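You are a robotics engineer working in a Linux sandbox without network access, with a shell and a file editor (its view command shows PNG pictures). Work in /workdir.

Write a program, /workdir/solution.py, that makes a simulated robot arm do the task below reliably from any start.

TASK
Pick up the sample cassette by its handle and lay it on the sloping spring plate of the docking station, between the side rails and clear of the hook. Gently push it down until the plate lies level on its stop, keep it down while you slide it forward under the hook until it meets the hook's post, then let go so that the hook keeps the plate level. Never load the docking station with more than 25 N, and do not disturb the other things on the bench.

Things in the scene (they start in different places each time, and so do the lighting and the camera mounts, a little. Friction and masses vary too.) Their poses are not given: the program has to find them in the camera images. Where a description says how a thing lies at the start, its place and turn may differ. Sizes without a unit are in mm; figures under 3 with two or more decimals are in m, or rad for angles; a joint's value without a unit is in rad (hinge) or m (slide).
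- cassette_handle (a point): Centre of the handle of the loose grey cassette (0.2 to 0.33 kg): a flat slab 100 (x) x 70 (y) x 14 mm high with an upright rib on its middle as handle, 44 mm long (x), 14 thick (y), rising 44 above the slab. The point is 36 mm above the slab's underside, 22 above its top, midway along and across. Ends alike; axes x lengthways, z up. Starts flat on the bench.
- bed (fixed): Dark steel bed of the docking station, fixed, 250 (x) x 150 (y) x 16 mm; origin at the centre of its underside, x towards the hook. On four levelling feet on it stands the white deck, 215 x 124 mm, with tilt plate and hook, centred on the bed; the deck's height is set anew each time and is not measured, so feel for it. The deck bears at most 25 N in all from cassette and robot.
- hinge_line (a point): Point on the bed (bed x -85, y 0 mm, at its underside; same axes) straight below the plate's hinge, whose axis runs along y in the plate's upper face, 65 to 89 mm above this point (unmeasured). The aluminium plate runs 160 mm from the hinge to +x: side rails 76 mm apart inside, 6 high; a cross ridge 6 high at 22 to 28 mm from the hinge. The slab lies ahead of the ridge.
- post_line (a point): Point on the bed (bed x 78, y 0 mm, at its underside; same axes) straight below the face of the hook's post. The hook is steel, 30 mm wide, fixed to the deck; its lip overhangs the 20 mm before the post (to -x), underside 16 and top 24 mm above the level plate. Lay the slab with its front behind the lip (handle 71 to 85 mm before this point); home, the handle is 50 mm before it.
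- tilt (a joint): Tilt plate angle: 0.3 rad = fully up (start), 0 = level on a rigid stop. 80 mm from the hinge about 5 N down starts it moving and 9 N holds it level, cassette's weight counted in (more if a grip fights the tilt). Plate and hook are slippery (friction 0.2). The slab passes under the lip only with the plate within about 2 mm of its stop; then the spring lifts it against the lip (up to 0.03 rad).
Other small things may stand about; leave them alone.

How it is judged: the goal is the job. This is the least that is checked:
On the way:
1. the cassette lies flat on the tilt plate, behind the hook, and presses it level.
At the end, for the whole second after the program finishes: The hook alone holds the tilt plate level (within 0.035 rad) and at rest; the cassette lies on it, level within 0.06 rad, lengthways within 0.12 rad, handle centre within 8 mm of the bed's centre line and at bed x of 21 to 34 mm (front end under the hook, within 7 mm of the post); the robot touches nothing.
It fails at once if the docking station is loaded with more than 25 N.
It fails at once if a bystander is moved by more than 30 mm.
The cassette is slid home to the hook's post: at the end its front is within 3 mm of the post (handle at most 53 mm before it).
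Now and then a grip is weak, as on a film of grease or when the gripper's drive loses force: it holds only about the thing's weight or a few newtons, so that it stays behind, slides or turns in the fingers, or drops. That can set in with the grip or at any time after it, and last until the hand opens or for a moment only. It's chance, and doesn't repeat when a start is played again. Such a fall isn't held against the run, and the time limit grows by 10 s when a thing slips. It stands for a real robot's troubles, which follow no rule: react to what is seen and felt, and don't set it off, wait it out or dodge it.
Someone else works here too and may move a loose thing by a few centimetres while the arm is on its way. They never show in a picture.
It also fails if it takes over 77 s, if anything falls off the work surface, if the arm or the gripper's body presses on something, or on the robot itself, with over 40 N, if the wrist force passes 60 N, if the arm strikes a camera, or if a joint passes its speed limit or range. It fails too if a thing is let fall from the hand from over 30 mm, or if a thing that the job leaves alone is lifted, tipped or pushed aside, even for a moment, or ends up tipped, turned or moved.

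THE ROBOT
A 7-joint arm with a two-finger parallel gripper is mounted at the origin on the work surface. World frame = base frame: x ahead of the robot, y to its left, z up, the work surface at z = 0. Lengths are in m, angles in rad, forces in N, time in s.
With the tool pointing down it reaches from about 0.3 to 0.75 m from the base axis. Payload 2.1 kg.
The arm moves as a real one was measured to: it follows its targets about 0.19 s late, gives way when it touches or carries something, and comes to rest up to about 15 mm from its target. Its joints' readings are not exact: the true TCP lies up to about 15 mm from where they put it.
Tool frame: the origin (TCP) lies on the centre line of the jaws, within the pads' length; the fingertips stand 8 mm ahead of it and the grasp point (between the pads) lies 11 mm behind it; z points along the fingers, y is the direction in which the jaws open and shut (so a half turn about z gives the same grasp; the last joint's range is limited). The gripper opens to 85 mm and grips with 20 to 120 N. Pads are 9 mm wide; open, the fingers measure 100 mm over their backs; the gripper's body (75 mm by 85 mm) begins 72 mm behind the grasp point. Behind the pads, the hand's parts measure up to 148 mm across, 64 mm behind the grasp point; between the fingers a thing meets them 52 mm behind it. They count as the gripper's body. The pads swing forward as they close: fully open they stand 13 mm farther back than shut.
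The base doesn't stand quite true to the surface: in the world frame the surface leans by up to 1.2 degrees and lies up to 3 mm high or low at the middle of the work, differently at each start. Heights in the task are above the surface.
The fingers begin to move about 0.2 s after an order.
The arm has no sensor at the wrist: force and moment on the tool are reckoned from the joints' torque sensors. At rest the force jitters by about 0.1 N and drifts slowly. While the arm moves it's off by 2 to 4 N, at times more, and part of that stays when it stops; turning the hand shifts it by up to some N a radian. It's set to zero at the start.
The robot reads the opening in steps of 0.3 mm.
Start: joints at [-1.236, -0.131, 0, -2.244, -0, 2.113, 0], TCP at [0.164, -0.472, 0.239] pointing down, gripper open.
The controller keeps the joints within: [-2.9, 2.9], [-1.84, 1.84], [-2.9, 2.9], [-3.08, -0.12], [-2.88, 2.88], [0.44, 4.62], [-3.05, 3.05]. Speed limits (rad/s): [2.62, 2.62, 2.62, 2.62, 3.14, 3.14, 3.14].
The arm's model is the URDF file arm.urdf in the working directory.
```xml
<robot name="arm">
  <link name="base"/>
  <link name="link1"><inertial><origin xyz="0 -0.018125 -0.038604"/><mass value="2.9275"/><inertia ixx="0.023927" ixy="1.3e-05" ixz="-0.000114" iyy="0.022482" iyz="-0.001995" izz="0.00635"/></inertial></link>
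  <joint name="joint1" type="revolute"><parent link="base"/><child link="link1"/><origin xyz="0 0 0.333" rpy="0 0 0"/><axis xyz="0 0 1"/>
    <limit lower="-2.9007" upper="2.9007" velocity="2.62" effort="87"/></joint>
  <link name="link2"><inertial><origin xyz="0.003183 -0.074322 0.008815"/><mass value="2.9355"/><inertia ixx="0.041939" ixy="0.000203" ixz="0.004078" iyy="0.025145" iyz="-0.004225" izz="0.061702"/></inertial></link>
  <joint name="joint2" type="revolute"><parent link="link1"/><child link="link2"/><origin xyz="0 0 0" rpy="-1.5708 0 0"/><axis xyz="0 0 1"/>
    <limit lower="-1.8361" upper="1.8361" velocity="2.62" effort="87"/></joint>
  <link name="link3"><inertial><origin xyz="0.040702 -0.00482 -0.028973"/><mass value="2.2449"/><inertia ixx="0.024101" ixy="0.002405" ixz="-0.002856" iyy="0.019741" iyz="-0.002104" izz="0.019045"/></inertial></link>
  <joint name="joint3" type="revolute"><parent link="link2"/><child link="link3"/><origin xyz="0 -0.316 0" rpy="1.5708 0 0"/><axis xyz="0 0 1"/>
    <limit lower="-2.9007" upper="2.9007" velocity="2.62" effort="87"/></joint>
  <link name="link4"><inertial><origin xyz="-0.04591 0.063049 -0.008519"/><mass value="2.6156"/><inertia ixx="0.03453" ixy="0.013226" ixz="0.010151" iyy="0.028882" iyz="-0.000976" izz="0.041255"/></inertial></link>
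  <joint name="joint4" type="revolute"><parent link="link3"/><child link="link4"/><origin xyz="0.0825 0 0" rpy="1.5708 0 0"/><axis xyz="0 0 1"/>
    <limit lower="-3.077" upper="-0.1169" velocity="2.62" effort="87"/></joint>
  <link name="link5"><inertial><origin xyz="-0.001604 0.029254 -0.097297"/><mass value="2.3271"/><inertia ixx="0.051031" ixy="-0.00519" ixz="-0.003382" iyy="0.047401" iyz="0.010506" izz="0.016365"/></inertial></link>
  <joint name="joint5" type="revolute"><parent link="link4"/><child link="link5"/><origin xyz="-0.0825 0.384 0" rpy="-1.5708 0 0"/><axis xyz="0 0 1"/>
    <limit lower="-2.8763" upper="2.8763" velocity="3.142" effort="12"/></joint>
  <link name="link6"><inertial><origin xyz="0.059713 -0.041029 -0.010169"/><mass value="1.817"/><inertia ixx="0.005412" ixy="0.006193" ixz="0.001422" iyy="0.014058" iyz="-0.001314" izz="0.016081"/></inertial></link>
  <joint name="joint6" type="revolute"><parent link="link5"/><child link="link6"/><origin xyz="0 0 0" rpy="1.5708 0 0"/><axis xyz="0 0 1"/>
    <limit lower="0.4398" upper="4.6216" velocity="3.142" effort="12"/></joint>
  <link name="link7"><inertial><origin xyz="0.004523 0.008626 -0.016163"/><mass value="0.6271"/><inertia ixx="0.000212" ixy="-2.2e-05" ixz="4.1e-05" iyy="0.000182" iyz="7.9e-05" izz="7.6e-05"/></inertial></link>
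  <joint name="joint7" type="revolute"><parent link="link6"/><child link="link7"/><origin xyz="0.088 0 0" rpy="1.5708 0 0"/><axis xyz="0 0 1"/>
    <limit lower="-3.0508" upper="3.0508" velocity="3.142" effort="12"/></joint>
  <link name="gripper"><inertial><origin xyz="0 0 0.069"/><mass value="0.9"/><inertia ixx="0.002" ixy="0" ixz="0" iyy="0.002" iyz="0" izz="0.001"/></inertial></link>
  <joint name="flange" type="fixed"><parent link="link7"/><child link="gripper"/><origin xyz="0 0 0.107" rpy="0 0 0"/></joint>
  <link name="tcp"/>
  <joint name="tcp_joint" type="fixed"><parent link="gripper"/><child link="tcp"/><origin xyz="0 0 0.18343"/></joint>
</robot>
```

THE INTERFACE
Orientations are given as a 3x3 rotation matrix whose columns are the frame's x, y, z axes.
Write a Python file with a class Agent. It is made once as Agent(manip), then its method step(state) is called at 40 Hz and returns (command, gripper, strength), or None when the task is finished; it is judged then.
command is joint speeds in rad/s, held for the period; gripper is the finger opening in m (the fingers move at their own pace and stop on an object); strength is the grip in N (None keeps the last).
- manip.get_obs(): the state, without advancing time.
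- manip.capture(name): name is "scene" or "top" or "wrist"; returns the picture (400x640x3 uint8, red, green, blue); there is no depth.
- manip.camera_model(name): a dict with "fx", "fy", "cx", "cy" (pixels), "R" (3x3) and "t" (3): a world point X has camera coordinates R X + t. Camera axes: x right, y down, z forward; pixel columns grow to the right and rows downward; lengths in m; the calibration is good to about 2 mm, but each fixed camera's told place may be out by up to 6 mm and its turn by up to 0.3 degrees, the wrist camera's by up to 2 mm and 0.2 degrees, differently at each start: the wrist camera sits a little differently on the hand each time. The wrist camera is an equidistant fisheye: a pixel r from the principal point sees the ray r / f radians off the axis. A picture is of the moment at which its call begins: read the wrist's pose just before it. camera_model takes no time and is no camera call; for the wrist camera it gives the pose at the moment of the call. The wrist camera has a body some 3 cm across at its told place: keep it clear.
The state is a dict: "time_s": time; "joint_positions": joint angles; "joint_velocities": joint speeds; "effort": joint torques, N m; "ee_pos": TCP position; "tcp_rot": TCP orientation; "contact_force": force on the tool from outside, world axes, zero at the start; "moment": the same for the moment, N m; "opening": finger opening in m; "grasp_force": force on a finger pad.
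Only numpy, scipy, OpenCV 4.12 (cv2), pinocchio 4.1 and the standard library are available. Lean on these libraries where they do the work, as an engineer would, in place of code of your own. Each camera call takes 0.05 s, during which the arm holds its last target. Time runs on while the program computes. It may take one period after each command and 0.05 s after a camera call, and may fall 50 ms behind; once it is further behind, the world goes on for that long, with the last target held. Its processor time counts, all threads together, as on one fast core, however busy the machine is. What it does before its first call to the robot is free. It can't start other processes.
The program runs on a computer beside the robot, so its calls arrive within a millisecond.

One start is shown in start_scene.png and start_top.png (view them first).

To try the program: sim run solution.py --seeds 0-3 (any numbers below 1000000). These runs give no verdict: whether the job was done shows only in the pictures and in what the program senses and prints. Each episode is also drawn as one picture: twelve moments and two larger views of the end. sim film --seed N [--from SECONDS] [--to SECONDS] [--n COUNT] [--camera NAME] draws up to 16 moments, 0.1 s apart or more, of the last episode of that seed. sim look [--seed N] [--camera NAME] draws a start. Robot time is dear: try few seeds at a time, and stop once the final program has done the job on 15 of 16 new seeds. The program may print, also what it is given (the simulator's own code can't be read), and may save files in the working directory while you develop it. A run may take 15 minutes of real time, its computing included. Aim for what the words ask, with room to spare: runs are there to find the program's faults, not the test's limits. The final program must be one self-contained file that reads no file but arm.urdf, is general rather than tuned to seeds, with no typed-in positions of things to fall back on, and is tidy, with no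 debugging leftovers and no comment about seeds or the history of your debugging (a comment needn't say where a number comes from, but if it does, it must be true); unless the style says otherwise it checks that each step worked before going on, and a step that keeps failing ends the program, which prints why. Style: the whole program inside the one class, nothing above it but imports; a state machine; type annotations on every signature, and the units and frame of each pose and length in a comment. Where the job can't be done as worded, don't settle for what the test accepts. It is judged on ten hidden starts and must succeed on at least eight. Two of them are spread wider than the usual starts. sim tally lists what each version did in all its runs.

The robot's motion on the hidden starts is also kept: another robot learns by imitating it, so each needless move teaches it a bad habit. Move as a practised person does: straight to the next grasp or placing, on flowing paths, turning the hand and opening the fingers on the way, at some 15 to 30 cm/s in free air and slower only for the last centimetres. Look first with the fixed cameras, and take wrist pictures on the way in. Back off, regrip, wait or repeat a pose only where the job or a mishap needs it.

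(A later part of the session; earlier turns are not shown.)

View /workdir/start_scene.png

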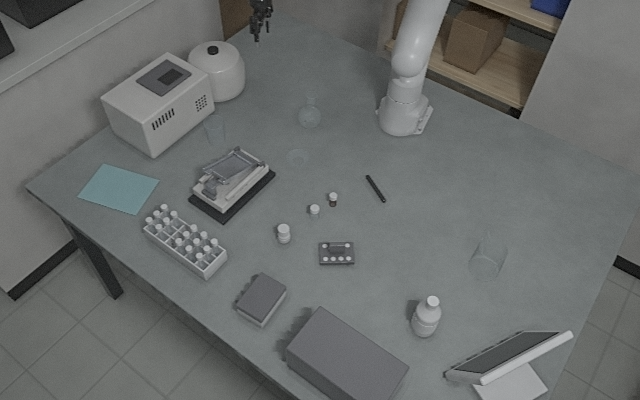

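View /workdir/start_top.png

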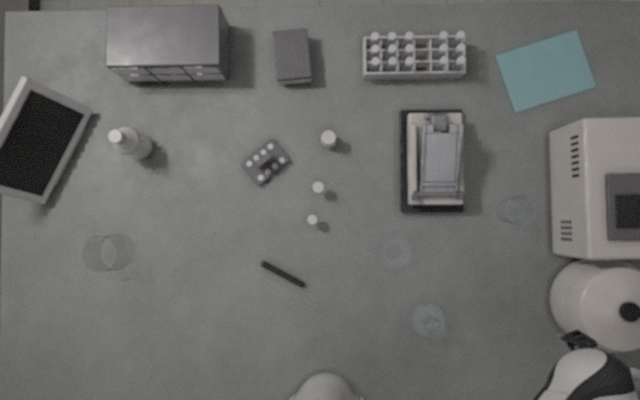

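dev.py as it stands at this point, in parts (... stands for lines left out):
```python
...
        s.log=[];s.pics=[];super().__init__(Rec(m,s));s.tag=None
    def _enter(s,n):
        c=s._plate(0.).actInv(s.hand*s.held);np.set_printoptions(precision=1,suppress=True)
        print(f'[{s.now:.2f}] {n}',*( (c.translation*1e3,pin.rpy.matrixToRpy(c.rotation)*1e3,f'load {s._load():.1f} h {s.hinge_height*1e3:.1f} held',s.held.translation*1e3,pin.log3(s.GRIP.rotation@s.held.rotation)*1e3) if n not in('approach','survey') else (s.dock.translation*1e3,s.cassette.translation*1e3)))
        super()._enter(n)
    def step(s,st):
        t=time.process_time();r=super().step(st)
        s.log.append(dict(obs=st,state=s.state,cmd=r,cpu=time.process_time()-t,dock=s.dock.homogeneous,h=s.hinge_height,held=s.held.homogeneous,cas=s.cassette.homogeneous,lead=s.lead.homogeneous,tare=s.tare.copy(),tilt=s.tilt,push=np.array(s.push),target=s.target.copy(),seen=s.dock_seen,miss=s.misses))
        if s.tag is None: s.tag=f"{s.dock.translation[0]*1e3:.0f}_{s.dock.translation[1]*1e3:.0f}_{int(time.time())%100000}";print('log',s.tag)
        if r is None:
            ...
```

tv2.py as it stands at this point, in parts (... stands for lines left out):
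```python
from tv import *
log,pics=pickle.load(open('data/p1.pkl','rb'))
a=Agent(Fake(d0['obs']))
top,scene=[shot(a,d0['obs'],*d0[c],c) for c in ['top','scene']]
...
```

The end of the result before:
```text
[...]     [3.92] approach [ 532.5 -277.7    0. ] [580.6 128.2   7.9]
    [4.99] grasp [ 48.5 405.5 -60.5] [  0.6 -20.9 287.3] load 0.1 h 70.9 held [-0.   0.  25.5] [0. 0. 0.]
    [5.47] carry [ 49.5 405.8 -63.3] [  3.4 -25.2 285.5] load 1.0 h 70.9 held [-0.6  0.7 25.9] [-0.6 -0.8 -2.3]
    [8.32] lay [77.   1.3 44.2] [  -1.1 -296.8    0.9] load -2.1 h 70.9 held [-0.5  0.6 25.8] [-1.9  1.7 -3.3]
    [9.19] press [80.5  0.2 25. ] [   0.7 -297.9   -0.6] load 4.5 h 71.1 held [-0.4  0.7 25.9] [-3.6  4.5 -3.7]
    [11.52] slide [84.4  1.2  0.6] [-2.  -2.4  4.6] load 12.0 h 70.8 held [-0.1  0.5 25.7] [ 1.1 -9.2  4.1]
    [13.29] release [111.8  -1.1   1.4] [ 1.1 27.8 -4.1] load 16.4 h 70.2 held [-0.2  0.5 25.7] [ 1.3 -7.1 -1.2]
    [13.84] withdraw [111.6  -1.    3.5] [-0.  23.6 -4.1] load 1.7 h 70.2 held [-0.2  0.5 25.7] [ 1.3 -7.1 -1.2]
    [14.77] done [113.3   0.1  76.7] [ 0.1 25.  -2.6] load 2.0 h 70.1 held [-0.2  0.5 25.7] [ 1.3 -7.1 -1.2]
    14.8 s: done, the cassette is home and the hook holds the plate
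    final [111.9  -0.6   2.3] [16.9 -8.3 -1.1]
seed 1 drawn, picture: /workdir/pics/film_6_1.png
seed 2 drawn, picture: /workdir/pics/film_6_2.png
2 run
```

```bash
cd /workdir; python3 pl.py 532; cp /tmp/z.png /tmp/z2.png; python3 pl.py 448
cat > mont.py <<'E'
from tv import *
from pl import load
log,pics=load(sys.argv[1]);t0,t1=map(float,sys.argv[2:4]);a=Agent(Fake(d0['obs']));T=[]
P=[p for p in pics if p['name']=='wrist' and t0<=p['obs']['time_s']<=t1]
if len(P)>12:P=[P[i] for i in np.linspace(0,len(P)-1,12).round().astype(int)]
for p in P:
    l=log[min(p['i'],len(log)-1)];sh=shot(a,p['obs'],p['cam'],p['img']);a.tilt=l['tilt'];D=pin.SE3(l['dock'])
    C=sh.hand*pin.SE3(l['held']) if p['state'] in('carry','lay','press','slide','set_down') else pin.SE3(l['cas'])
    im=draw(a,sh,p['img'],[(D,a._dock_edges(sh,D,l['h'],C),(0,0,255)),(C,a._cassette_edges(sh,C),(0,200,0))],2)[:680,410:890].copy()
    cv2.putText(im,f"{p['obs']['time_s']:.2f} {p['state']}",(5,20),0,.6,(0,255,255));T.append(im)
T+=[T[0]*0]*(-len(T)%4)
cv2.imwrite('/tmp/m.png',np.vstack([np.hstack(T[i:i+4]) for i in range(0,len(T),4)]))
E
python3 mont.py 448 2.5 15
```

View /tmp/z2.png

View /tmp/m.png

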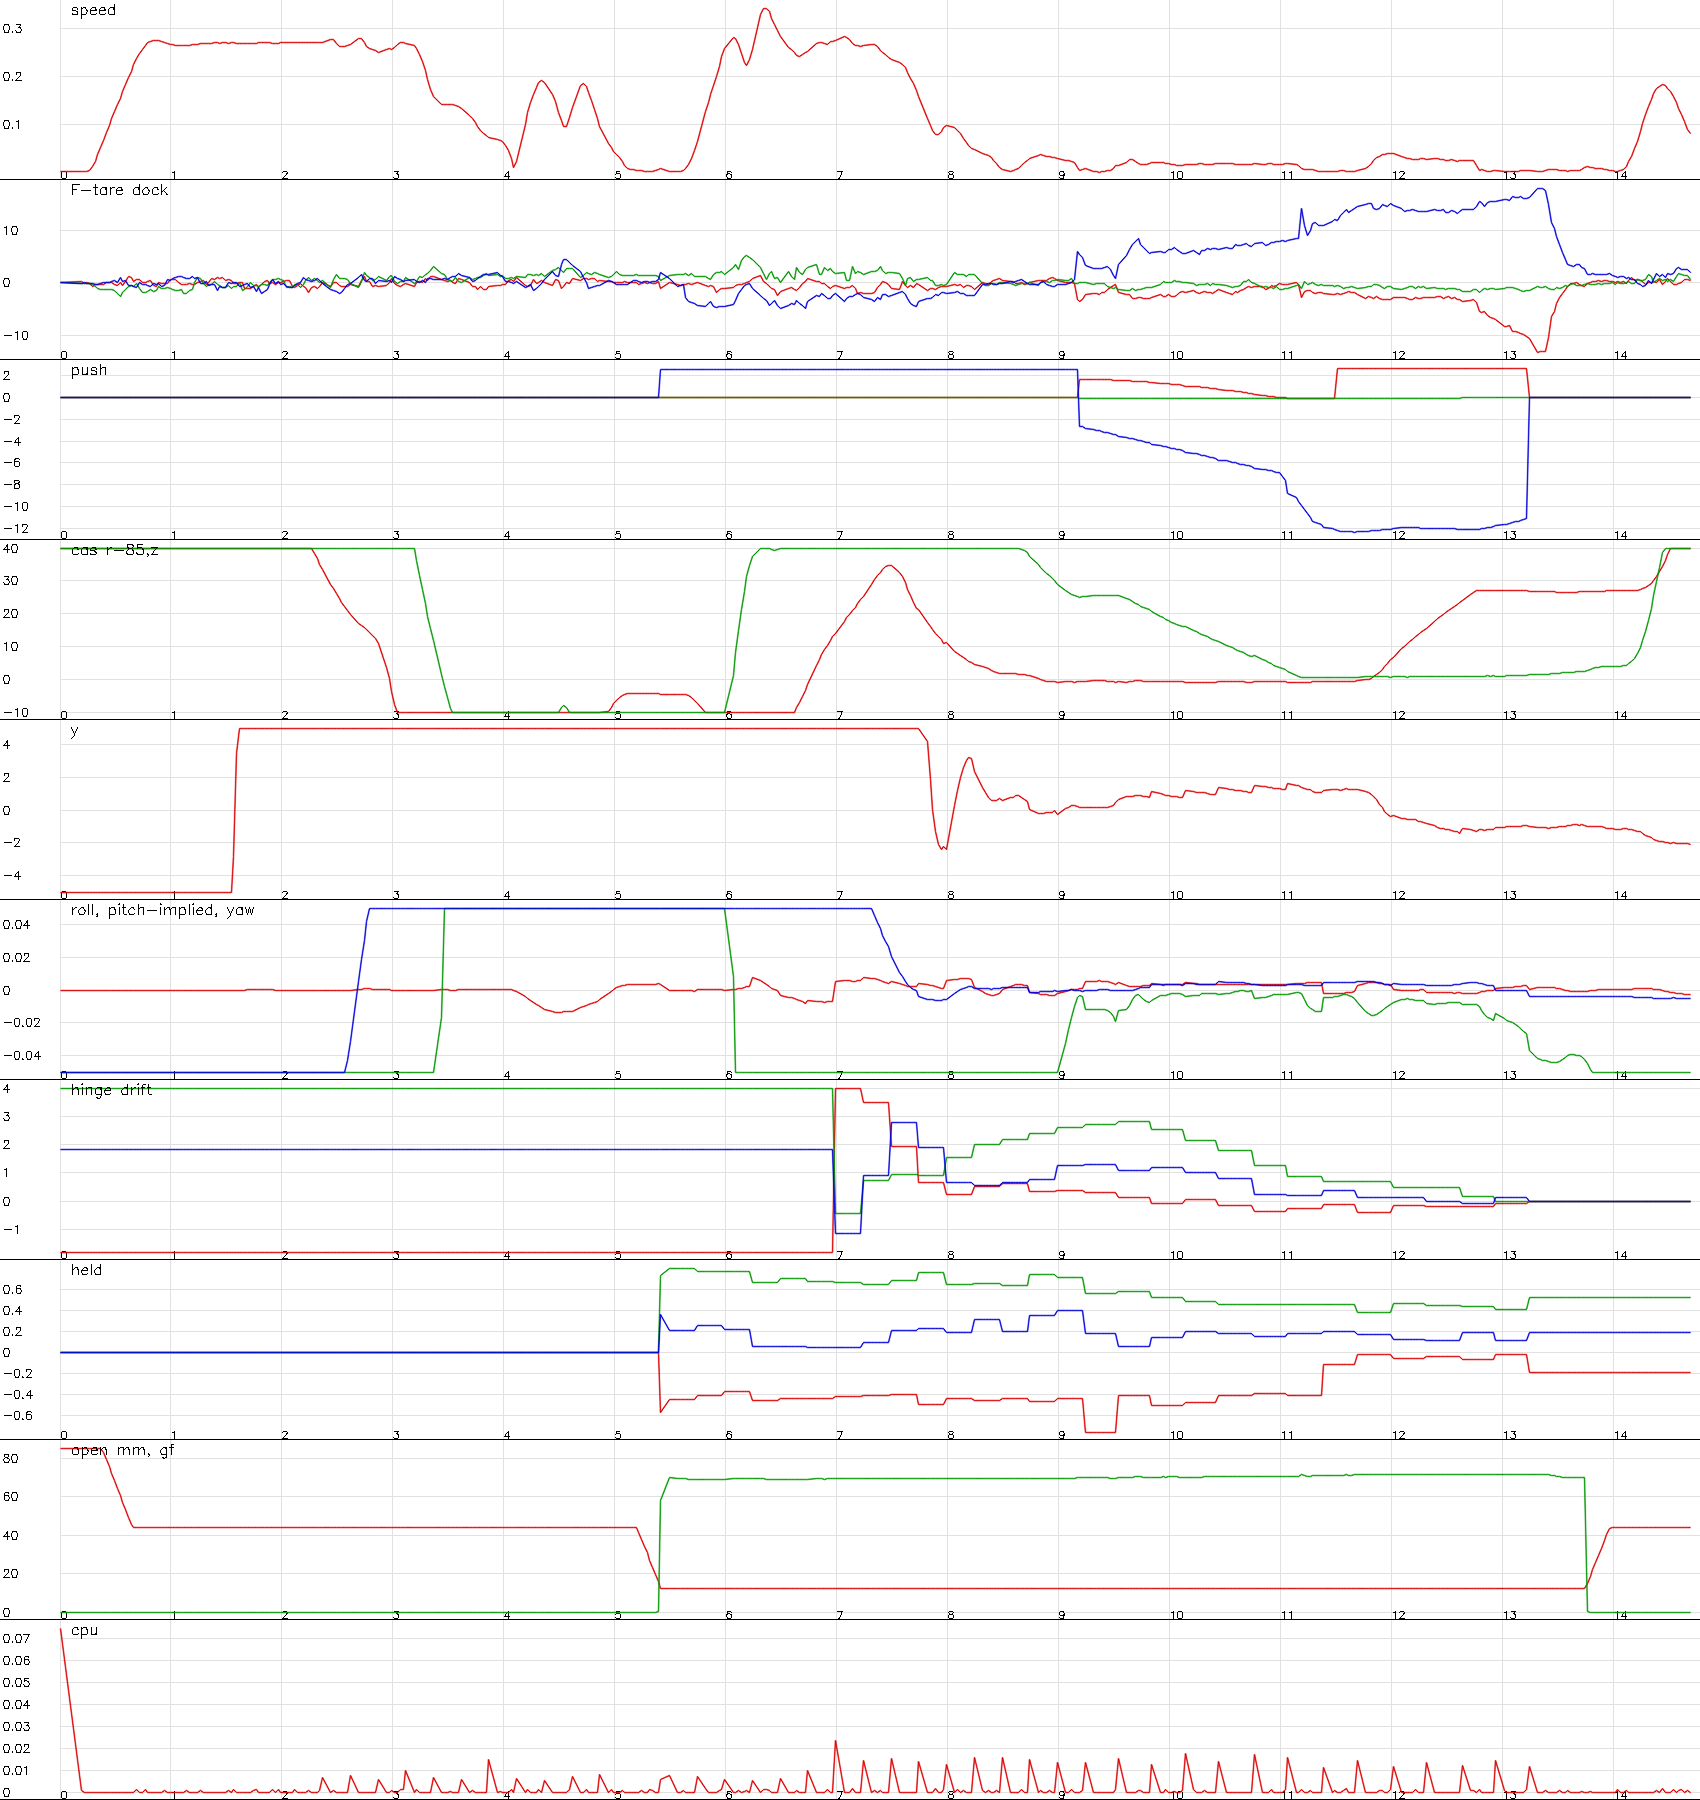

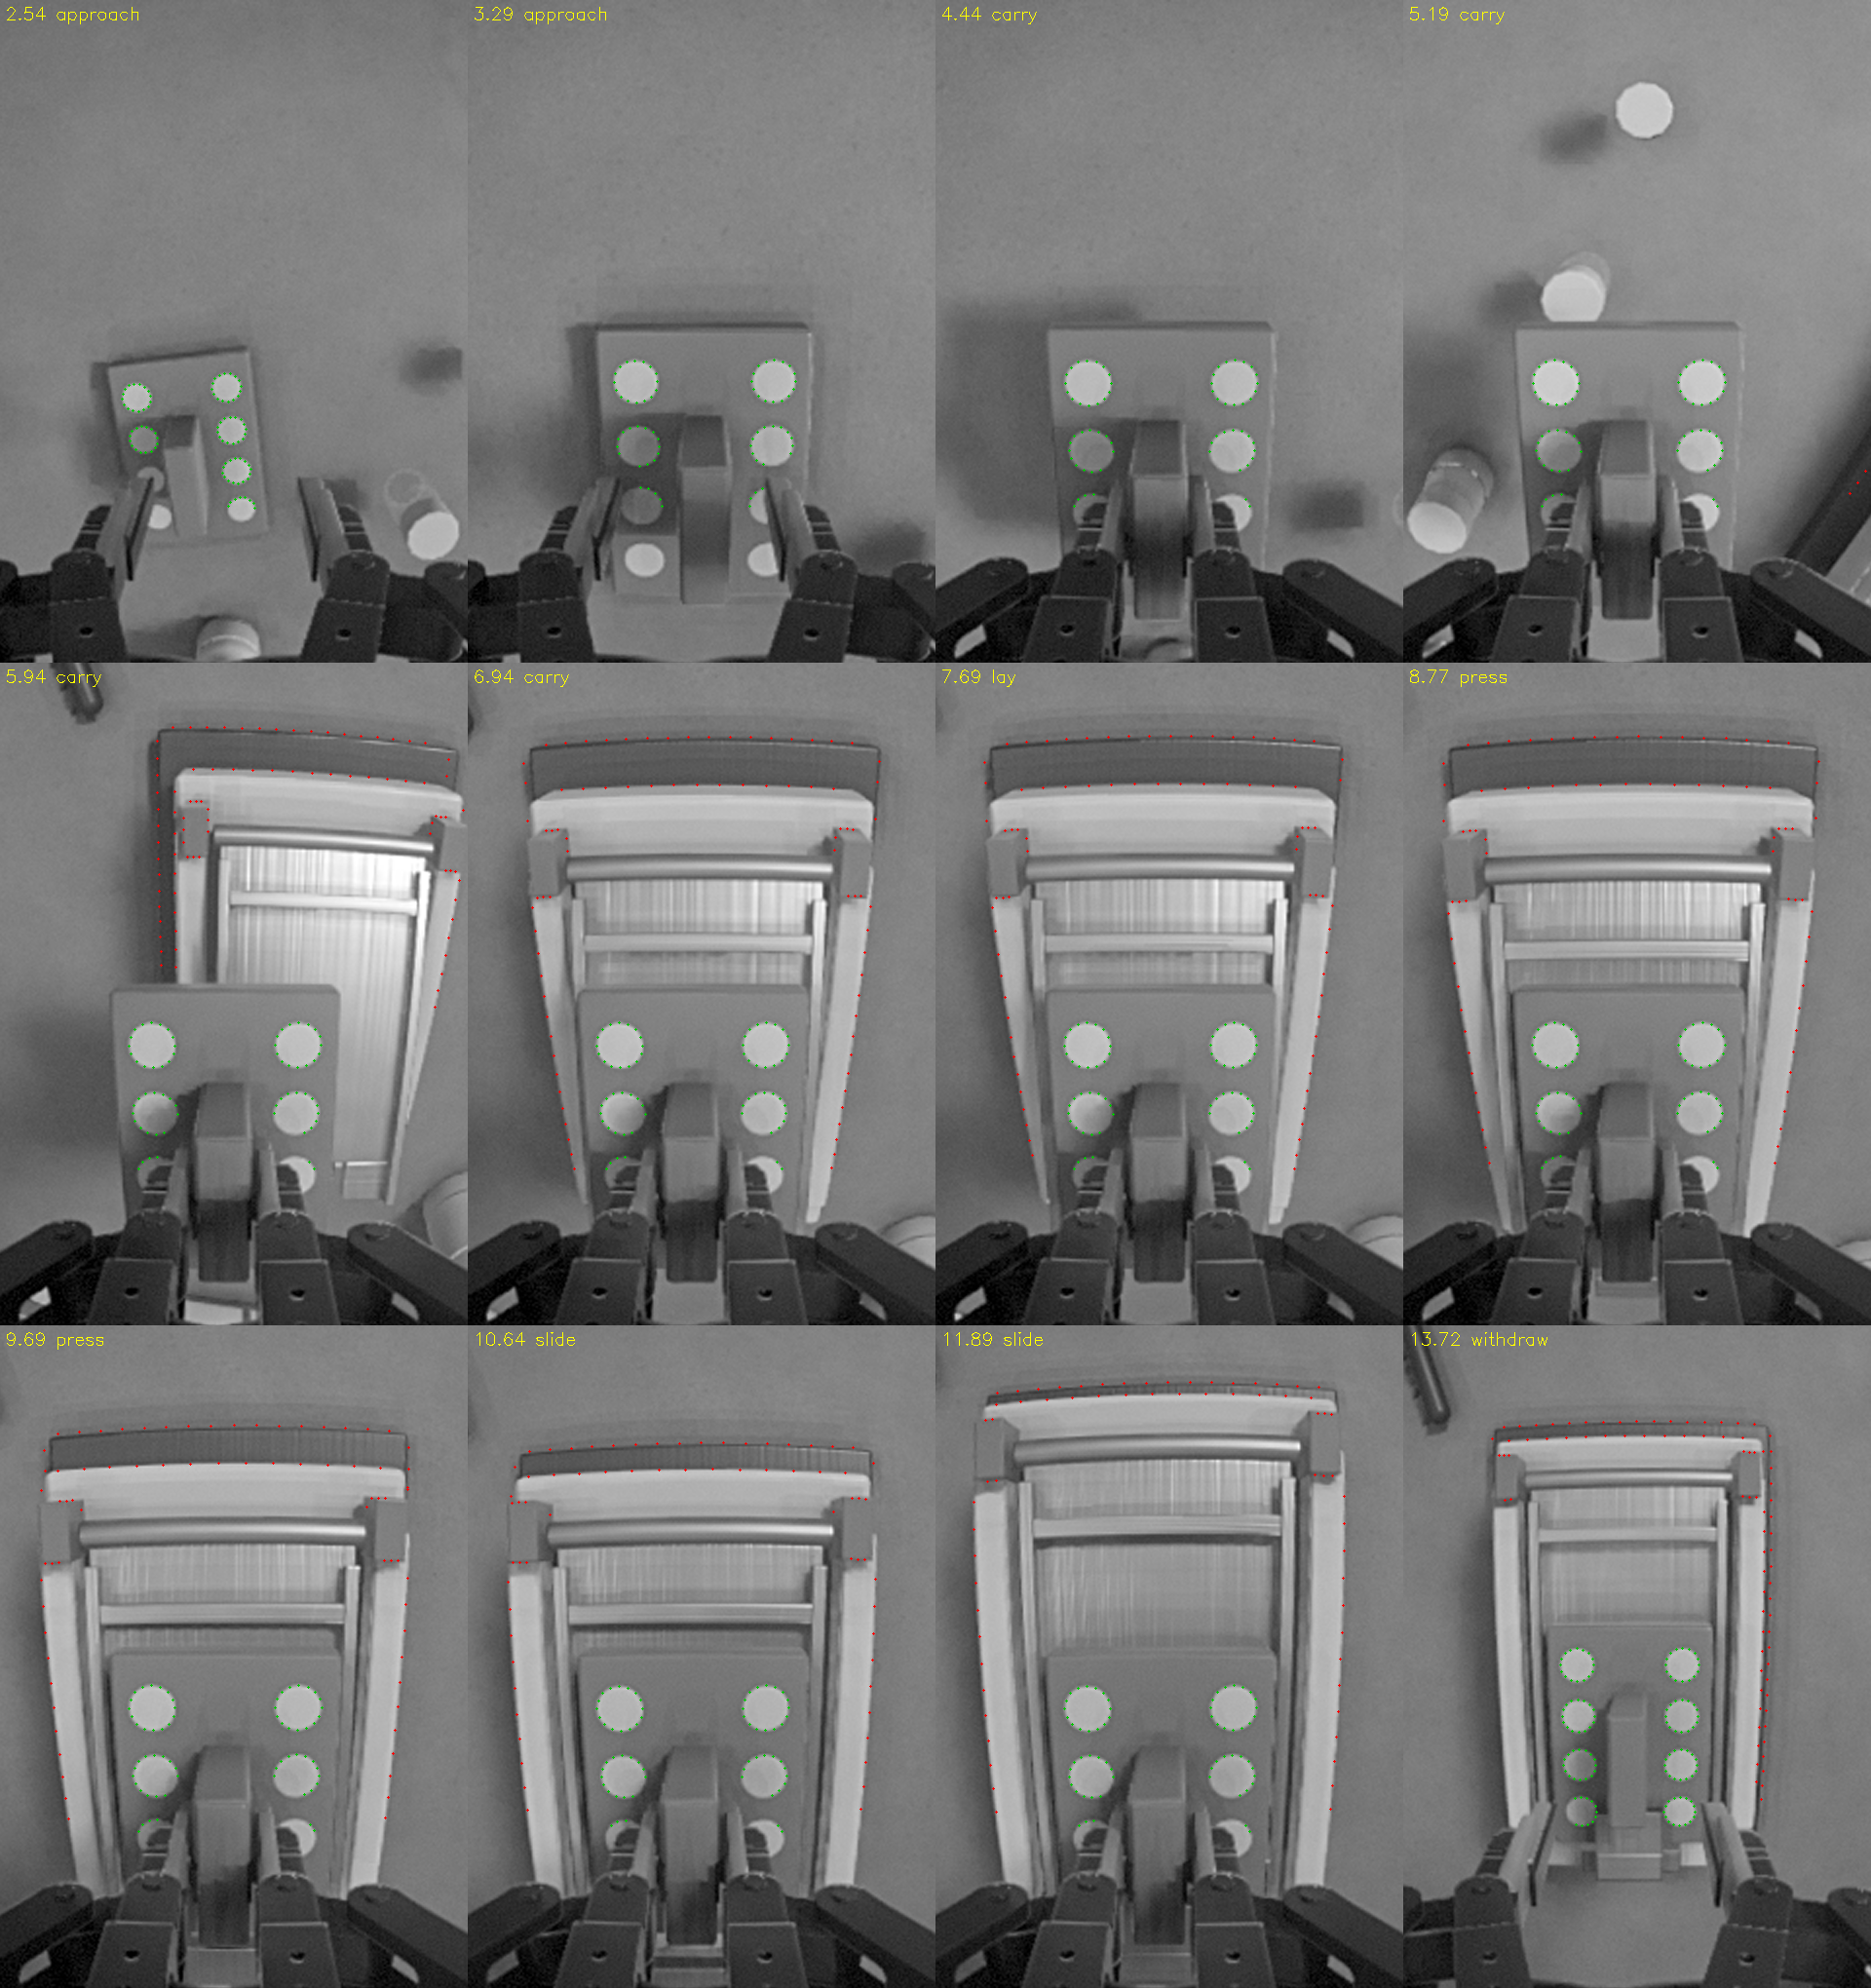

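```bash
cd /workdir; python3 - <<'E'
s=open('solution.py').read()
def rep(a,b):
    global s
    assert s.count(a)==1,(s.count(a),a); s=s.replace(a,b)
def between(a,b,new):
    global s
    i=s.index(a);j=s.index(b,i);s=s[:i]+new+s[j:]
between("    def _approach(","    def _search(",'''    def _approach(self) -> Generator[None, None, str]:
        """Swing over and down to the handle, following the cassette in wrist pictures."""
        self.opening, self.strength = self.OPEN, self.STRENGTH
        self._choose_end()
        offsets = self._route_to_handle()
        seen = self.now  # s
        deadline = self.now + 10.0
        while self.now < deadline:
            distance, turn = self._difference(self.hand, self.cassette * self.GRIP)
            if distance < 0.004 and turn < 0.03:
                return "grasp"
            if distance < 0.08 and self.straying > 0.01:
                self._halt()
                return self._mishap("the fingers met something", "search")
            if distance > 0.3:
                seen = self.now
            elif shot := self._watch(0.2):
                before = self.cassette
                if self._track_cassette(shot):
                    seen = self.now
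                shift, turn = self._difference(before, self.cassette)
                if len(offsets) == 1 and (shift > 0.012 or turn > 0.25):
                    return self._mishap("the cassette was moved", "approach")
            if len(offsets) == 1 and self.now - seen > 0.7:
                return self._mishap("the cassette is not where it was", "search")
            self._travel(self.cassette * self.GRIP, offsets, 0.01, self.CAREFUL)
            yield
        return self._mishap("the hand did not reach the handle", "search")

    def _grasp(self) -> Generator[None, None, str]:
        """Close on the rib, check the grip and see how the cassette sits in it."""
        self.opening, self.strength = 0.0, self.STRENGTH
        deadline = self.now + 1.5
        while self.now < deadline and self.obs["grasp_force"] < 0.6 * self.STRENGTH:
            if self.obs["opening"] < 0.016:
                deadline = min(deadline, self.now + 0.2)
            self._travel(self.cassette * self.GRIP, [np.zeros(3)], 0.0, self.CAREFUL)
            yield
        if self._lost() or self.obs["opening"] > 0.018:
            return self._mishap("the fingers missed the handle", "search")
        if self.obs["grasp_force"] < 0.3 * self.STRENGTH:
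            return self._mishap("the grip has no force", "regrip")
        if not self._track_cassette(self._shoot("wrist")):
            return self._mishap("the cassette is not to be seen in the hand", "search")
        self.held = self.gripped = self.hand.actInv(self.cassette)
        self.lead = self.hand.copy()
        if self._seated(self.cassette) or self._hooked(self.cassette):
            self.tare = self.unloaded - [0.0, 0.0, self.WEIGHT]
            return "press"
        return "carry"

    def _carry(self) -> Generator[None, None, str]:
        """Lift, pass over the bench and sink to just above the sloping plate, parallel to it."""
        self.push = np.array([0.0, 0.0, self.WEIGHT])
        self.tilt, self.felt_height = self.TILT_UP, 0.0
        offsets = self._route_to_plate()
        legs = len(offsets)
        deadline = self.now + 10.0
        while self.now < deadline:
            if shot := self._watch(0.25):
                self._track_both(shot)
            if self._lost():
                return self._mishap("the cassette slipped out of the hand", "search")
            if self._slipped():
                self.strength = self.FULL_STRENGTH
                carried = (self.hand * self.held).translation - self.cassette.translation
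                if np.linalg.norm(carried[:2]) < 0.05 and not self._over_dock():
                    return self._mishap("the cassette slides in the grip", "set_down")
            arrived = self._travel(self._tool_on_plate(self.LAY_X), offsets, 0.005, 0.04,
                                   turn=len(offsets) < legs)
            if arrived and self.now - self.dock_seen < 0.8:
                return "lay"
            yield
        return self._mishap("the wrist camera does not make out the docking station", "failed")

    def _lay(self) -> Generator[None, None, str]:
        """Sink along the plate's normal, once lined up with the rails, until the plate is felt."""
        height = self._plate().actInv(self.lead * self.held).translation[2]  # m, plate frame
        deadline = self.now + 6.0
        while height > -0.02 and self.now < deadline:
            if shot := self._watch(0.25):
                self._track_both(shot)
            if self._lost():
                return self._mishap("the cassette slipped out of the hand", "search")
            on_plate = self._plate().actInv(self.hand * self.held)
            x, y, gap = on_plate.translation
            _, pitch, yaw = pin.rpy.matrixToRpy(on_plate.rotation)
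            clear = gap - self.SLAB[1, 0] * abs(pitch) > 0.008  # of rails and ridge
            if clear:
                self.tare = self.forces[-6:].mean(axis=0)
            touching = self._load() > self.TOUCH_LOAD and np.linalg.norm(self.velocity) < 0.015
            if self._slipped() and (touching or gap < 0.001):
                return self._mishap("the cassette has shifted in the grip", "regrip")
            if touching:
                if not self._seated(self.hand * self.held) or gap > 0.0045:
                    self._halt()
                    return self._mishap("the cassette is not between the rails", "carry")
                self.felt_height = gap
                return "press"
            lined_up = abs(x - self.LAY_X) < 0.005 and abs(y) + self.SLAB[1, 0] * abs(yaw) < 0.0025
            if lined_up or not clear or height > 0.009:
                height -= self.FEELING * self._elapsed()
            self.lead = self._tool_on_plate(self.LAY_X, height)
            yield
        self._halt()
        return self._mishap("the plate was not felt", "carry")

    def _press(self) -> Generator[None, None, str]:
        """Turn with the plate about its hinge, bearing on it, until it is on its stop."""
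        tilt = self._tilt_under(self.hand * self.held)
        x = self._slid(self.hand)
        end_x = x if self._hooked(self.hand * self.held) else self.LAY_X
        down_for = 0.0  # s since the lead pose passed level
        while down_for < 2.5:
            if shot := self._watch(0.3):
                self._track_both(shot)
            if self._lost():
                return self._mishap("the cassette slipped out of the hand", "search")
            if self._load() > self.MAX_LOAD:
                return self._mishap("the plate resists", "let_up")
            on_stop = (self._load() > self.LEVEL_LOAD + 1.0 and abs(self.velocity[2]) < 0.004
                       and self._tilt_under(self.hand * self.held) < 0.04)
            if down_for > 0.35 and on_stop:
                return "slide"
            elapsed = self._elapsed()
            rate = np.interp(tilt, [0.02, 0.1], [0.1, 0.25])  # rad/s
            tilt = max(tilt - rate * elapsed, -self.NOSE_DOWN)
            x += np.clip(end_x - x, -0.01 * elapsed, 0.01 * elapsed)
            down_for += elapsed * (tilt <= 0.0)
            load = np.interp(tilt, [0.0, self.TILT_UP], [self.LEVEL_LOAD, self.START_LOAD])
            self._bear(tilt, x, self.HOLD_LOAD if down_for else load)
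            yield
        return self._mishap("the plate did not come down to its stop", "let_up")

    def _slide(self) -> Generator[None, None, str]:
        """Keep the plate down and slide forward until the post is felt."""
        x = self._slid(self.hand)  # m, plate frame, of the lead pose
        ahead = self.dock.rotation[:, 0]
        start_force, start_held = self.forces[-4:].mean(axis=0), self.held
        while x < self.HOME_X + 0.022:
            if shot := self._watch(0.25):
                self._track_both(shot)
            if self._lost():
                return self._mishap("the cassette slipped out of the hand", "search")
            resistance = (start_force - self.forces[-3:].mean(axis=0)) @ ahead  # N
            reached = self._slid(self.hand)
            stalled = x - reached > 0.009 and self.velocity @ ahead < 0.004
            at_post = stalled and reached > self.HOME_X - 0.002 and resistance > 4.0
            jammed = resistance > 9.0 or x - reached > 0.022 or self._load() > self.MAX_LOAD
            slipping = abs(self.held.translation[0] - start_held.translation[0]) > 0.005
            if at_post or jammed or slipping:
                break
            x += self.FEELING * self._elapsed()
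            self._bear(-self.NOSE_DOWN, x, self.HOLD_LOAD, sliding=True)
            yield
        self._halt()
        yield
        self._track_both(self._shoot("wrist"))
        reached = self._slid(self.hand)
        if reached > self.HOME_X - 0.002:
            return "release"
        trouble = f"the cassette stopped {1000 * (self.HOME_X - reached):.0f} mm short of the post"
        return self._mishap(trouble, "regrip" if reached > self.LIP_X + 0.003 else "let_up")

    def _release(self) -> Generator[None, None, str]:
        """Ease off, so that the hook takes over, and open the fingers."""
        yield from self._let_go()
        if self.obs["opening"] < 0.025:
            return self._mishap("the fingers do not open", "release")
        return "withdraw"

    def _withdraw(self) -> Generator[None, None, str]:
        """Rise clear of the handle and check in a picture that the job is done."""
        goal, offsets = self.lead.copy(), [0.07 * self.dock.rotation[:, 2]]
        while not self._travel(goal, offsets, 0.0, self.CAREFUL):
            yield
        yield from self._wait(0.35)
        shot = self._shoot("wrist")
        if not self._track_cassette(shot):
            return self._mishap("the cassette is not to be seen on the dock", "search")
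        self._track_dock(shot, self.cassette)
        self.tilt = self._tilt_under(self.cassette)
        short = self.HOME_X - self._plate().actInv(self.cassette).translation[0]
        if self._hooked(self.cassette) and self.tilt < 0.06 and short < 0.0025:
            return "done"
        trouble = f"the cassette lies {1000 * short:.0f} mm short, at a slope of {self.tilt:.2f}"
        return self._mishap(trouble, "approach")

''')
between("    def _search(","    # ---------------------------------------------------------------- geometry",'''    def _search(self) -> Generator[None, None, str]:
        """Stop, open the hand and find the cassette anew, rising for a better view if need be."""
        self._halt()
        self.push, self.yielding = np.zeros(3), np.zeros((0, 3))
        self.opening, self.tilt = self.OPEN, self.TILT_UP
        for rise in (0.0, 0.07, 0.07):  # m, world z
            goal, offsets = self.lead.copy(), [np.array([0.0, 0.0, rise])]
            while not self._travel(goal, offsets, 0.0, self.CAREFUL):
                yield
            yield from self._wait(0.5)
            for camera in ("wrist", "top", "scene"):
                if self._find_cassette(self._shoot(camera)):
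                    return "approach"
                yield
        return self._mishap("the cassette is not to be seen lying handle up", "failed")

    def _set_down(self) -> Generator[None, None, str]:
        """Put a sliding cassette back where it lay, before it falls."""
        height = self.cassette.actInv(self.hand * self.held).translation[2]  # m
        offsets = [np.array([0.0, 0.0, z]) for z in (height, -0.002)]  # m, world axes
        deadline = self.now + 3.0
        while self.now < deadline:
            if shot := self._watch(0.15):
                self._track_both(shot)
            if self._lost():
                return self._mishap("the cassette slipped out of the hand", "search")
            if self.cassette.actInv(self.hand * self.held).translation[2] < 0.002:
                break
            self._travel(self._tool_holding(self.cassette), offsets, 0.015, 0.05)
            yield
        return "regrip"

    def _let_up(self) -> Generator[None, None, str]:
        """Draw back from the lip and let the plate rise under the hand."""
        start_tilt, start_x = self._tilt_under(self.hand * self.held), self._slid(self.hand)
        began = self.now
        while (time := self.now - began) < 2.3:
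            if shot := self._watch(0.3):
                self._track_both(shot)
            if self._lost():
                return self._mishap("the cassette slipped out of the hand", "search")
            if time > 1.3 and self._hooked(self.hand * self.held):
                break
            x = np.interp(time, [0.0, 0.5], [start_x, self.LAY_X])
            tilt = np.interp(time, [0.6, 1.9], [start_tilt, self.TILT_UP])
            self._bear(tilt, x, np.interp(time, [0.5, 0.7, 1.9], [self.LEVEL_LOAD + 1, 7.0, 3.0]))
            yield
        return "regrip"

    def _regrip(self) -> Generator[None, None, str]:
        """Let go of the cassette where it rests and shift the open fingers to a fresh grip."""
        yield from self._let_go()
        yield from self._wait(0.3)
        if not self._track_cassette(self._shoot("wrist")):
            return self._mishap("the cassette is not where it was let go", "search")
        goal, offsets = self.cassette * self.GRIP, [np.zeros(3)]
        sideways = self.cassette.actInv(self.hand.translation)[1]  # m
        if abs(sideways) > 0.012:
            return "approach"
        deadline = self.now + 3.0
        while self.now < deadline:
            shift, turn = self._difference(self.hand, goal)
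            if shift < 0.003 and turn < 0.03:
                return "grasp"
            self._travel(goal, offsets, 0.0, self.CAREFUL)
            yield
        return self._mishap("the hand did not reach the handle", "search")

    def _let_go(self) -> Generator[None, None, None]:
        """Stop, take the force off the cassette and open the fingers."""
        self._halt()
        self.push = np.zeros(3)
        yield from self._wait(0.15)
        if self.state != "regrip" or self.previous_state != "grasp":
            self.cassette = self.hand * self.held
        self.opening = self.OPEN
        deadline = self.now + 1.0
        while self.obs["opening"] < 0.025 and self.now < deadline:
            yield
        self.yielding = np.zeros((0, 3))

''')
# regrip after a failed grasp: keep 'held' current instead of a special case
rep('''        if self.state != "regrip" or self.previous_state != "grasp":
            self.cassette = self.hand * self.held
''','''        self.cassette = self.hand * self.held
''')
rep('''        if self.obs["grasp_force"] < 0.3 * self.STRENGTH:
            return self._mishap("the grip has no force", "regrip")
        if not self._track_cassette(self._shoot("wrist")):
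            return self._mishap("the cassette is not to be seen in the hand", "search")
        self.held = self.gripped = self.hand.actInv(self.cassette)
''','''        if not self._track_cassette(self._shoot("wrist")):
            return self._mishap("the cassette is not to be seen in the hand", "search")
        self.held = self.gripped = self.hand.actInv(self.cassette)
        if self._slipped():
            return self._mishap("the grip has no force", "regrip")
''')
rep('''        self.opening, self.strength = 0.0, self.STRENGTH
''','''        self.opening, self.strength = 0.0, self.STRENGTH
        unloaded = self.forces.mean(axis=0)  # N, world axes
''')
rep("self.tare = self.unloaded -","self.tare = unloaded -")
between("    def _plate(self","    def _tilt_under",'''    def _plate(self, tilt: float | None = None) -> pin.SE3:
        """Plate in world at a tilt (rad), by default its present one."""
        hinge = [self.HINGE_X, 0.0, self.hinge_height + self.felt_height]
        return self.dock * self._pose(hinge, self.tilt if tilt is None else tilt)

    def _tool_holding(self, cassette: pin.SE3) -> pin.SE3:
        """Tool in world for the cassette in world. A turn in the grip is made up for only so
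        far, since a cassette that swings freely would never follow."""
        turn = pin.log3(self.gripped.rotation.T @ self.held.rotation)
        turn *= 0.2 / max(np.linalg.norm(turn), 0.2)
        held = pin.SE3(self.gripped.rotation @ pin.exp3(turn), self.held.translation)
        return cassette * held.inverse()

    def _tool_on_plate(self, x: float, z: float = 0.0, tilt: float | None = None) -> pin.SE3:
        """Tool in world that holds the cassette at x, z (m) in the plate frame."""
        return self._tool_holding(self._plate(tilt) * self._pose([x, 0.0, z]))

    def _route_to_handle(self) -> list[np.ndarray]:
        """Offsets (m, world axes) from the grasp that lead to it, the last along the rib."""
        start = self.lead.translation - self.cassette.act(self.GRIP.translation)
        up, side = self.cassette.rotation[:, 2], start * [1, 1, 0]
        if np.linalg.norm(side) > 0.15:
            height = max(self.CLEAR_HEIGHT - self.lead.translation[2] + start[2], 0.1)
            return [0.09 * side / np.linalg.norm(side) + [0, 0, height], 0.08 * up, np.zeros(3)]
        above = start @ up
        if above < 0.05:
            return [start + (0.05 - above) * up, 0.05 * up, np.zeros(3)]
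        return [max(0.8 * above, 0.05) * up, np.zeros(3)]

    def _route_to_plate(self) -> list[np.ndarray]:
        """Offsets (m, world axes) from the laying pose: up, over vials and dock, and down."""
        start = self.lead.translation - self._tool_on_plate(self.LAY_X).translation
        normal, side = self._plate().rotation[:, 2], start * [1, 1, 0]
        distance = np.linalg.norm(side)
        if distance < 0.03:
            return [start + 0.02 * normal, 0.02 * normal]
        height = np.interp(distance, [0.17, 0.35], [0.06, 0.02])
        lifted = side + [0, 0, max(height, start[2] + 0.03)]
        over = [reach * side / distance + [0, 0, 0.07] for reach in (0.12, 0.04) if reach < distance]
        return [lifted, *over, 0.045 * normal, 0.02 * normal]

''')
rep('''        return self.obs["opening"] < 0.008 or self.misses >= 3''','''        return self.obs["opening"] < 0.008''')
rep('''        return shift > 0.005 or turn > 0.1''','''        return shift > 0.005 or turn > 0.1 or self.obs["grasp_force"] < 0.3 * self.STRENGTH''')
rep('''        self.misses = 0  # pictures in a row without the cassette where it was expected
''','')
rep('''        self.dock_cov = np.eye(7)''','''        self.felt_height = 0.0  # m by which touch corrects that height
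        self.dock_cov = np.eye(7)''')
rep('''        self.torque_trim = np.zeros(7)  # N m
''','''        self.torque_trim = np.zeros(7)  # N m
        self.straying = 0.0  # m, of the TCP from its path
''')
rep('''        given = self.yielding.T''','''        self.straying = np.linalg.norm(tcp[:3] @ error)
        given = self.yielding.T''')
between("    def _halt(","    def _travel(",'''    def _halt(self) -> None:
        """Stop: at once where the hand is if it moves slowly, else by coasting to the lead."""
        self.lead_speed = 0.0
        if np.linalg.norm(self.velocity) < 0.1:
            self.lead = self.hand.copy()
            self.trail[:, :7] = self.joints

''')
between("    def _fit_cassette(","    def _disc_patterns(",'''    def _fit_cassette(self, shot: SimpleNamespace, guesses: list[pin.SE3], cov: np.ndarray,
                      reach: int) -> pin.SE3 | None:
        """The best of the cassette's poses in world that fit near the guesses, if any does."""
        fits = [self._fit(shot, pose, cov, self._cassette_edges(shot, pose), reach, 0.4)
                for pose in guesses]
        fits = [fit for fit in fits if fit is not None and fit.share > 0.7]
        return max(fits, key=lambda fit: fit.count * fit.share).pose if fits else None

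    def _spot_cassette(self, shot: SimpleNamespace, height: float, like: pin.SE3) -> pin.SE3 | None:
        """Search a picture for the two rows of discs on a cassette at about a height (m, world
        z). Its pose in world has the same end forward as the pose given."""
        cell = 0.002  # m
        ring = cv2.circle(np.zeros((13, 13), np.uint8), (6, 6), 6, 1)
        plan, origin = self._plan_view(shot, height + self.DISCS[0, 2], cell)
        plan = cv2.GaussianBlur(plan, (0, 0), 1.0)
        contrast = cv2.GaussianBlur(np.maximum(plan - cv2.dilate(plan, ring), 0), (0, 0), 1.5)
        peaks = (contrast > 0.04) & (contrast == cv2.dilate(contrast, np.ones((7, 7))))
        eye = shot.view.inverse().translation
        cov = self._spread(0.02, 0.2, 0.1) if shot.wrist else self._spread(0.0003, 0.003, 0.1)
        guesses = []
        for place, yaw, scale in self._disc_patterns(origin + np.argwhere(peaks) * cell):
            middle = np.r_[place, height + self.DISCS[0, 2]]
            if shot.wrist:
                middle = eye + (middle - eye) / scale
            backwards = like.rotation[:2, 0] @ [np.cos(yaw), np.sin(yaw)] < 0
            pose = self._pose(middle - [0, 0, self.DISCS[0, 2]], yaw=yaw + np.pi * backwards)
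            if rough := self._fit(shot, pose, cov, self._cassette_edges(shot, pose), 0, 0.4):
                guesses.append(rough.pose)
        pose = self._fit_cassette(shot, guesses, cov, 0)
        return pose if pose is not None and pose.rotation[2, 2] > 0.75 else None

    def _find_cassette(self, shot: SimpleNamespace) -> bool:
        """Find the lying cassette on the bench or, with the wrist camera, also up on the dock."""
        for height in (0.0, 0.05, 0.1) if shot.wrist else (0.0,):  # m, world z
            if (pose := self._spot_cassette(shot, height, self.cassette)) is not None:
                self.cassette = pose
                return True
        return False

    def _track_cassette(self, shot: SimpleNamespace) -> bool:
        """Update the lying cassette from a wrist picture, minding that its discs also fit
        fairly well one pitch along."""
        cov = self._spread(0.01, 0.02, 0.05)
        pose = self._fit_cassette(shot, [self.cassette], cov, 10)
        if pose is not None:
            guesses = [pose * self._pose([k * self.DISC_PITCH, 0, 0]) for k in (-1, 0, 1)]
            pose = self._fit_cassette(shot, guesses, cov, 0)
        if pose is None:
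            pose = self._spot_cassette(shot, self.cassette.translation[2], self.cassette)
        if pose is not None:
            self.cassette = pose
        return pose is not None

    def _track_both(self, shot: SimpleNamespace) -> None:
        """Update the cassette in the hand, and the dock, from a wrist picture."""
        expected = shot.hand * self.held
        pose = self._fit_cassette(shot, [expected], self._spread(0.005, 0.05, 0.02), 12)
        if pose is None:
            pose = self._spot_cassette(shot, expected.translation[2] - 0.015, expected)
        if pose is not None and self._difference(pose, expected)[0] < 0.05:
            self.held = shot.hand.actInv(pose)
        self._track_dock(shot, shot.hand * self.held)

''')
rep('''        tree, discs = KDTree''','''        if len(spots) < 4:
            return []
        tree, discs = KDTree''')
rep("matched[index].sum() >= 5","matched[index].sum() >= 4")
rep("return patterns[:2]","return patterns[:3]")
rep("0.0255]))","0.0235]))")
rep("    TOUCH_LOAD, LEVEL_LOAD, HOLD_LOAD, MAX_LOAD = 3.5, 9.5, 14.0, 20.0  # N on the dock","""    # Loads on the dock, N: sign of contact, what moves the plate when up and when level,
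    # what keeps it on its stop, and where to back off.
    TOUCH_LOAD, START_LOAD, LEVEL_LOAD, HOLD_LOAD, MAX_LOAD = 3.0, 5.5, 9.0, 12.5, 20.0""")
rep("change, -4.0, 4.0","change, -3.0, 3.0")
rep("0.27, 0.07, 0.025","0.25, 0.06, 0.025")
rep("np.array([0.15, -0.65]), np.array([0.9, 0.65])","np.array([0.1, -0.65]), np.array([0.95, 0.65])")
open('solution.py','w').write(s)
s=open('dev.py').read().replace(",miss=s.misses",",stray=s.straying").replace("h=s.hinge_height,","h=s.hinge_height,felt=s.felt_height,").replace("h {s.hinge_height*1e3:.1f}","h {s.hinge_height*1e3:.1f} felt {s.felt_height*1e3:.1f}")
open('dev.py','w').write(s)
E
sed -i 's/\[0,0,25.5\]/[0,0,23.5]/; s/(.cpu.,\[l\[.cpu.\] for l in log\])/("cpu,stray",[[l["cpu"],l.get("stray",0)] for l in log])/' pl.py
python3 tv.py 0 100 > /tmp/o; grep -c . /tmp/o; grep False /tmp/o; head -5 /tmp/o; python3 tv2.py | tail -10
python3 - <<'E'
from tv import *
from pl import load
# vial heights by triangulating bright caps in two wrist views
log,pics=pickle.load(open('data/p1.pkl','rb'))
def ray(c,uv):
    d=(np.array(uv,float)-[c['cx'],c['cy']])/c['fx'];r=np.hypot(*d);return -c['R'].T@c['t'],c['R'].T@np.r_[d/r*np.sin(r),np.cos(r)]
def tri(*L):
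    A=0;b=0
    for i,uv in L:
        o,d=ray(pics[i][1],uv);P=np.eye(3)-np.outer(d,d);A=A+P;b=b+P@o
    print(np.linalg.solve(A,b))
tri((0,(475,99)),(1,(522,83)),(2,(508,32)),(5,(127,198)))
tri((0,(484,210)),(1,(513,212)),(2,(523,172)),(5,(138,63)))
tri((0,(490,264)),(1,(509,264)),(2,(529,241)))
tri((6,(492,74)),(7,(591,57)))
E
```

```text
100
45 True [ 0.6307 -0.1341  0.    ] 0.15 0.0869 0.95 True [0.4364 0.3056 0.0001] -1.37 False 0.049 0.023
60 True [0.5584 0.2562 0.    ] 0.22 0.0734 1.22 True [ 0.6886 -0.2051 -0.0001] 0.73 False 0.048 0.015
95 True [0.6058 0.0957 0.    ] -0.1 0.0818 1.0 True [ 0.4955 -0.1317  0.0001] -0.05 False 0.049 0.011
0 True [ 0.4724 -0.2461  0.    ] -0.25 0.0679 1.16 True [0.5454 0.3205 0.0001] -1.33 True 0.062 0.018
1 True [0.4494 0.246  0.    ] 0.23 0.0792 1.07 True [ 0.5683 -0.0961 -0.0001] 0.95 True 0.051 0.017
2 True [ 0.5237 -0.2716  0.    ] -0.23 0.071 0.96 True [ 0.5612  0.138  -0.0001] 0.05 True 0.048 0.022
3 True [0.5095 0.1482 0.    ] 0.02 0.077 0.85 True [ 0.6383 -0.3356  0.    ] -1.39 True 0.05 0.012
4 True [ 0.5584 -0.1507  0.    ] -0.23 0.0795 0.92 True [ 0.4831  0.2651 -0.0002] -0.86 True 0.049 0.018
6 True [0.5517 0.3109 0.0143] [ 0.0208 -0.0025 -1.3238] 0.01437234878540039
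6 True [0.5517 0.3109 0.0143] [ 0.0233 -0.003  -1.3236] 0.015271663665771484
7 True [0.5498 0.3133 0.0139] [ 0.0235 -0.0013 -1.3196] 0.012276649475097656
7 True [0.5498 0.3133 0.0139] [ 0.0238 -0.0013 -1.3195] 0.015253782272338867
8 True [0.549  0.3142 0.0138] [ 0.0228  0.0025 -1.3178] 0.011347532272338867
8 True [0.549  0.3142 0.0138] [ 0.0229  0.0026 -1.3178] 0.008022308349609375
9 True [0.5482 0.313  0.0128] [ 0.0229  0.004  -1.3182] 0.01244497299194336
9 True [0.5482 0.313  0.0128] [ 0.0226  0.0041 -1.3182] 0.008374214172363281
10 True [0.5495 0.3177 0.0149] [ 0.0288 -0.0006 -1.3161] 0.012448549270629883
10 True [0.5495 0.3177 0.0149] [ 0.0291 -0.0011 -1.3163] 0.02048945426940918
[ 0.4263 -0.0337  0.0538]
[ 0.5824 -0.0425  0.0588]
[ 0.6743 -0.036   0.0601]
[0.6447 0.4596 0.1624]
```

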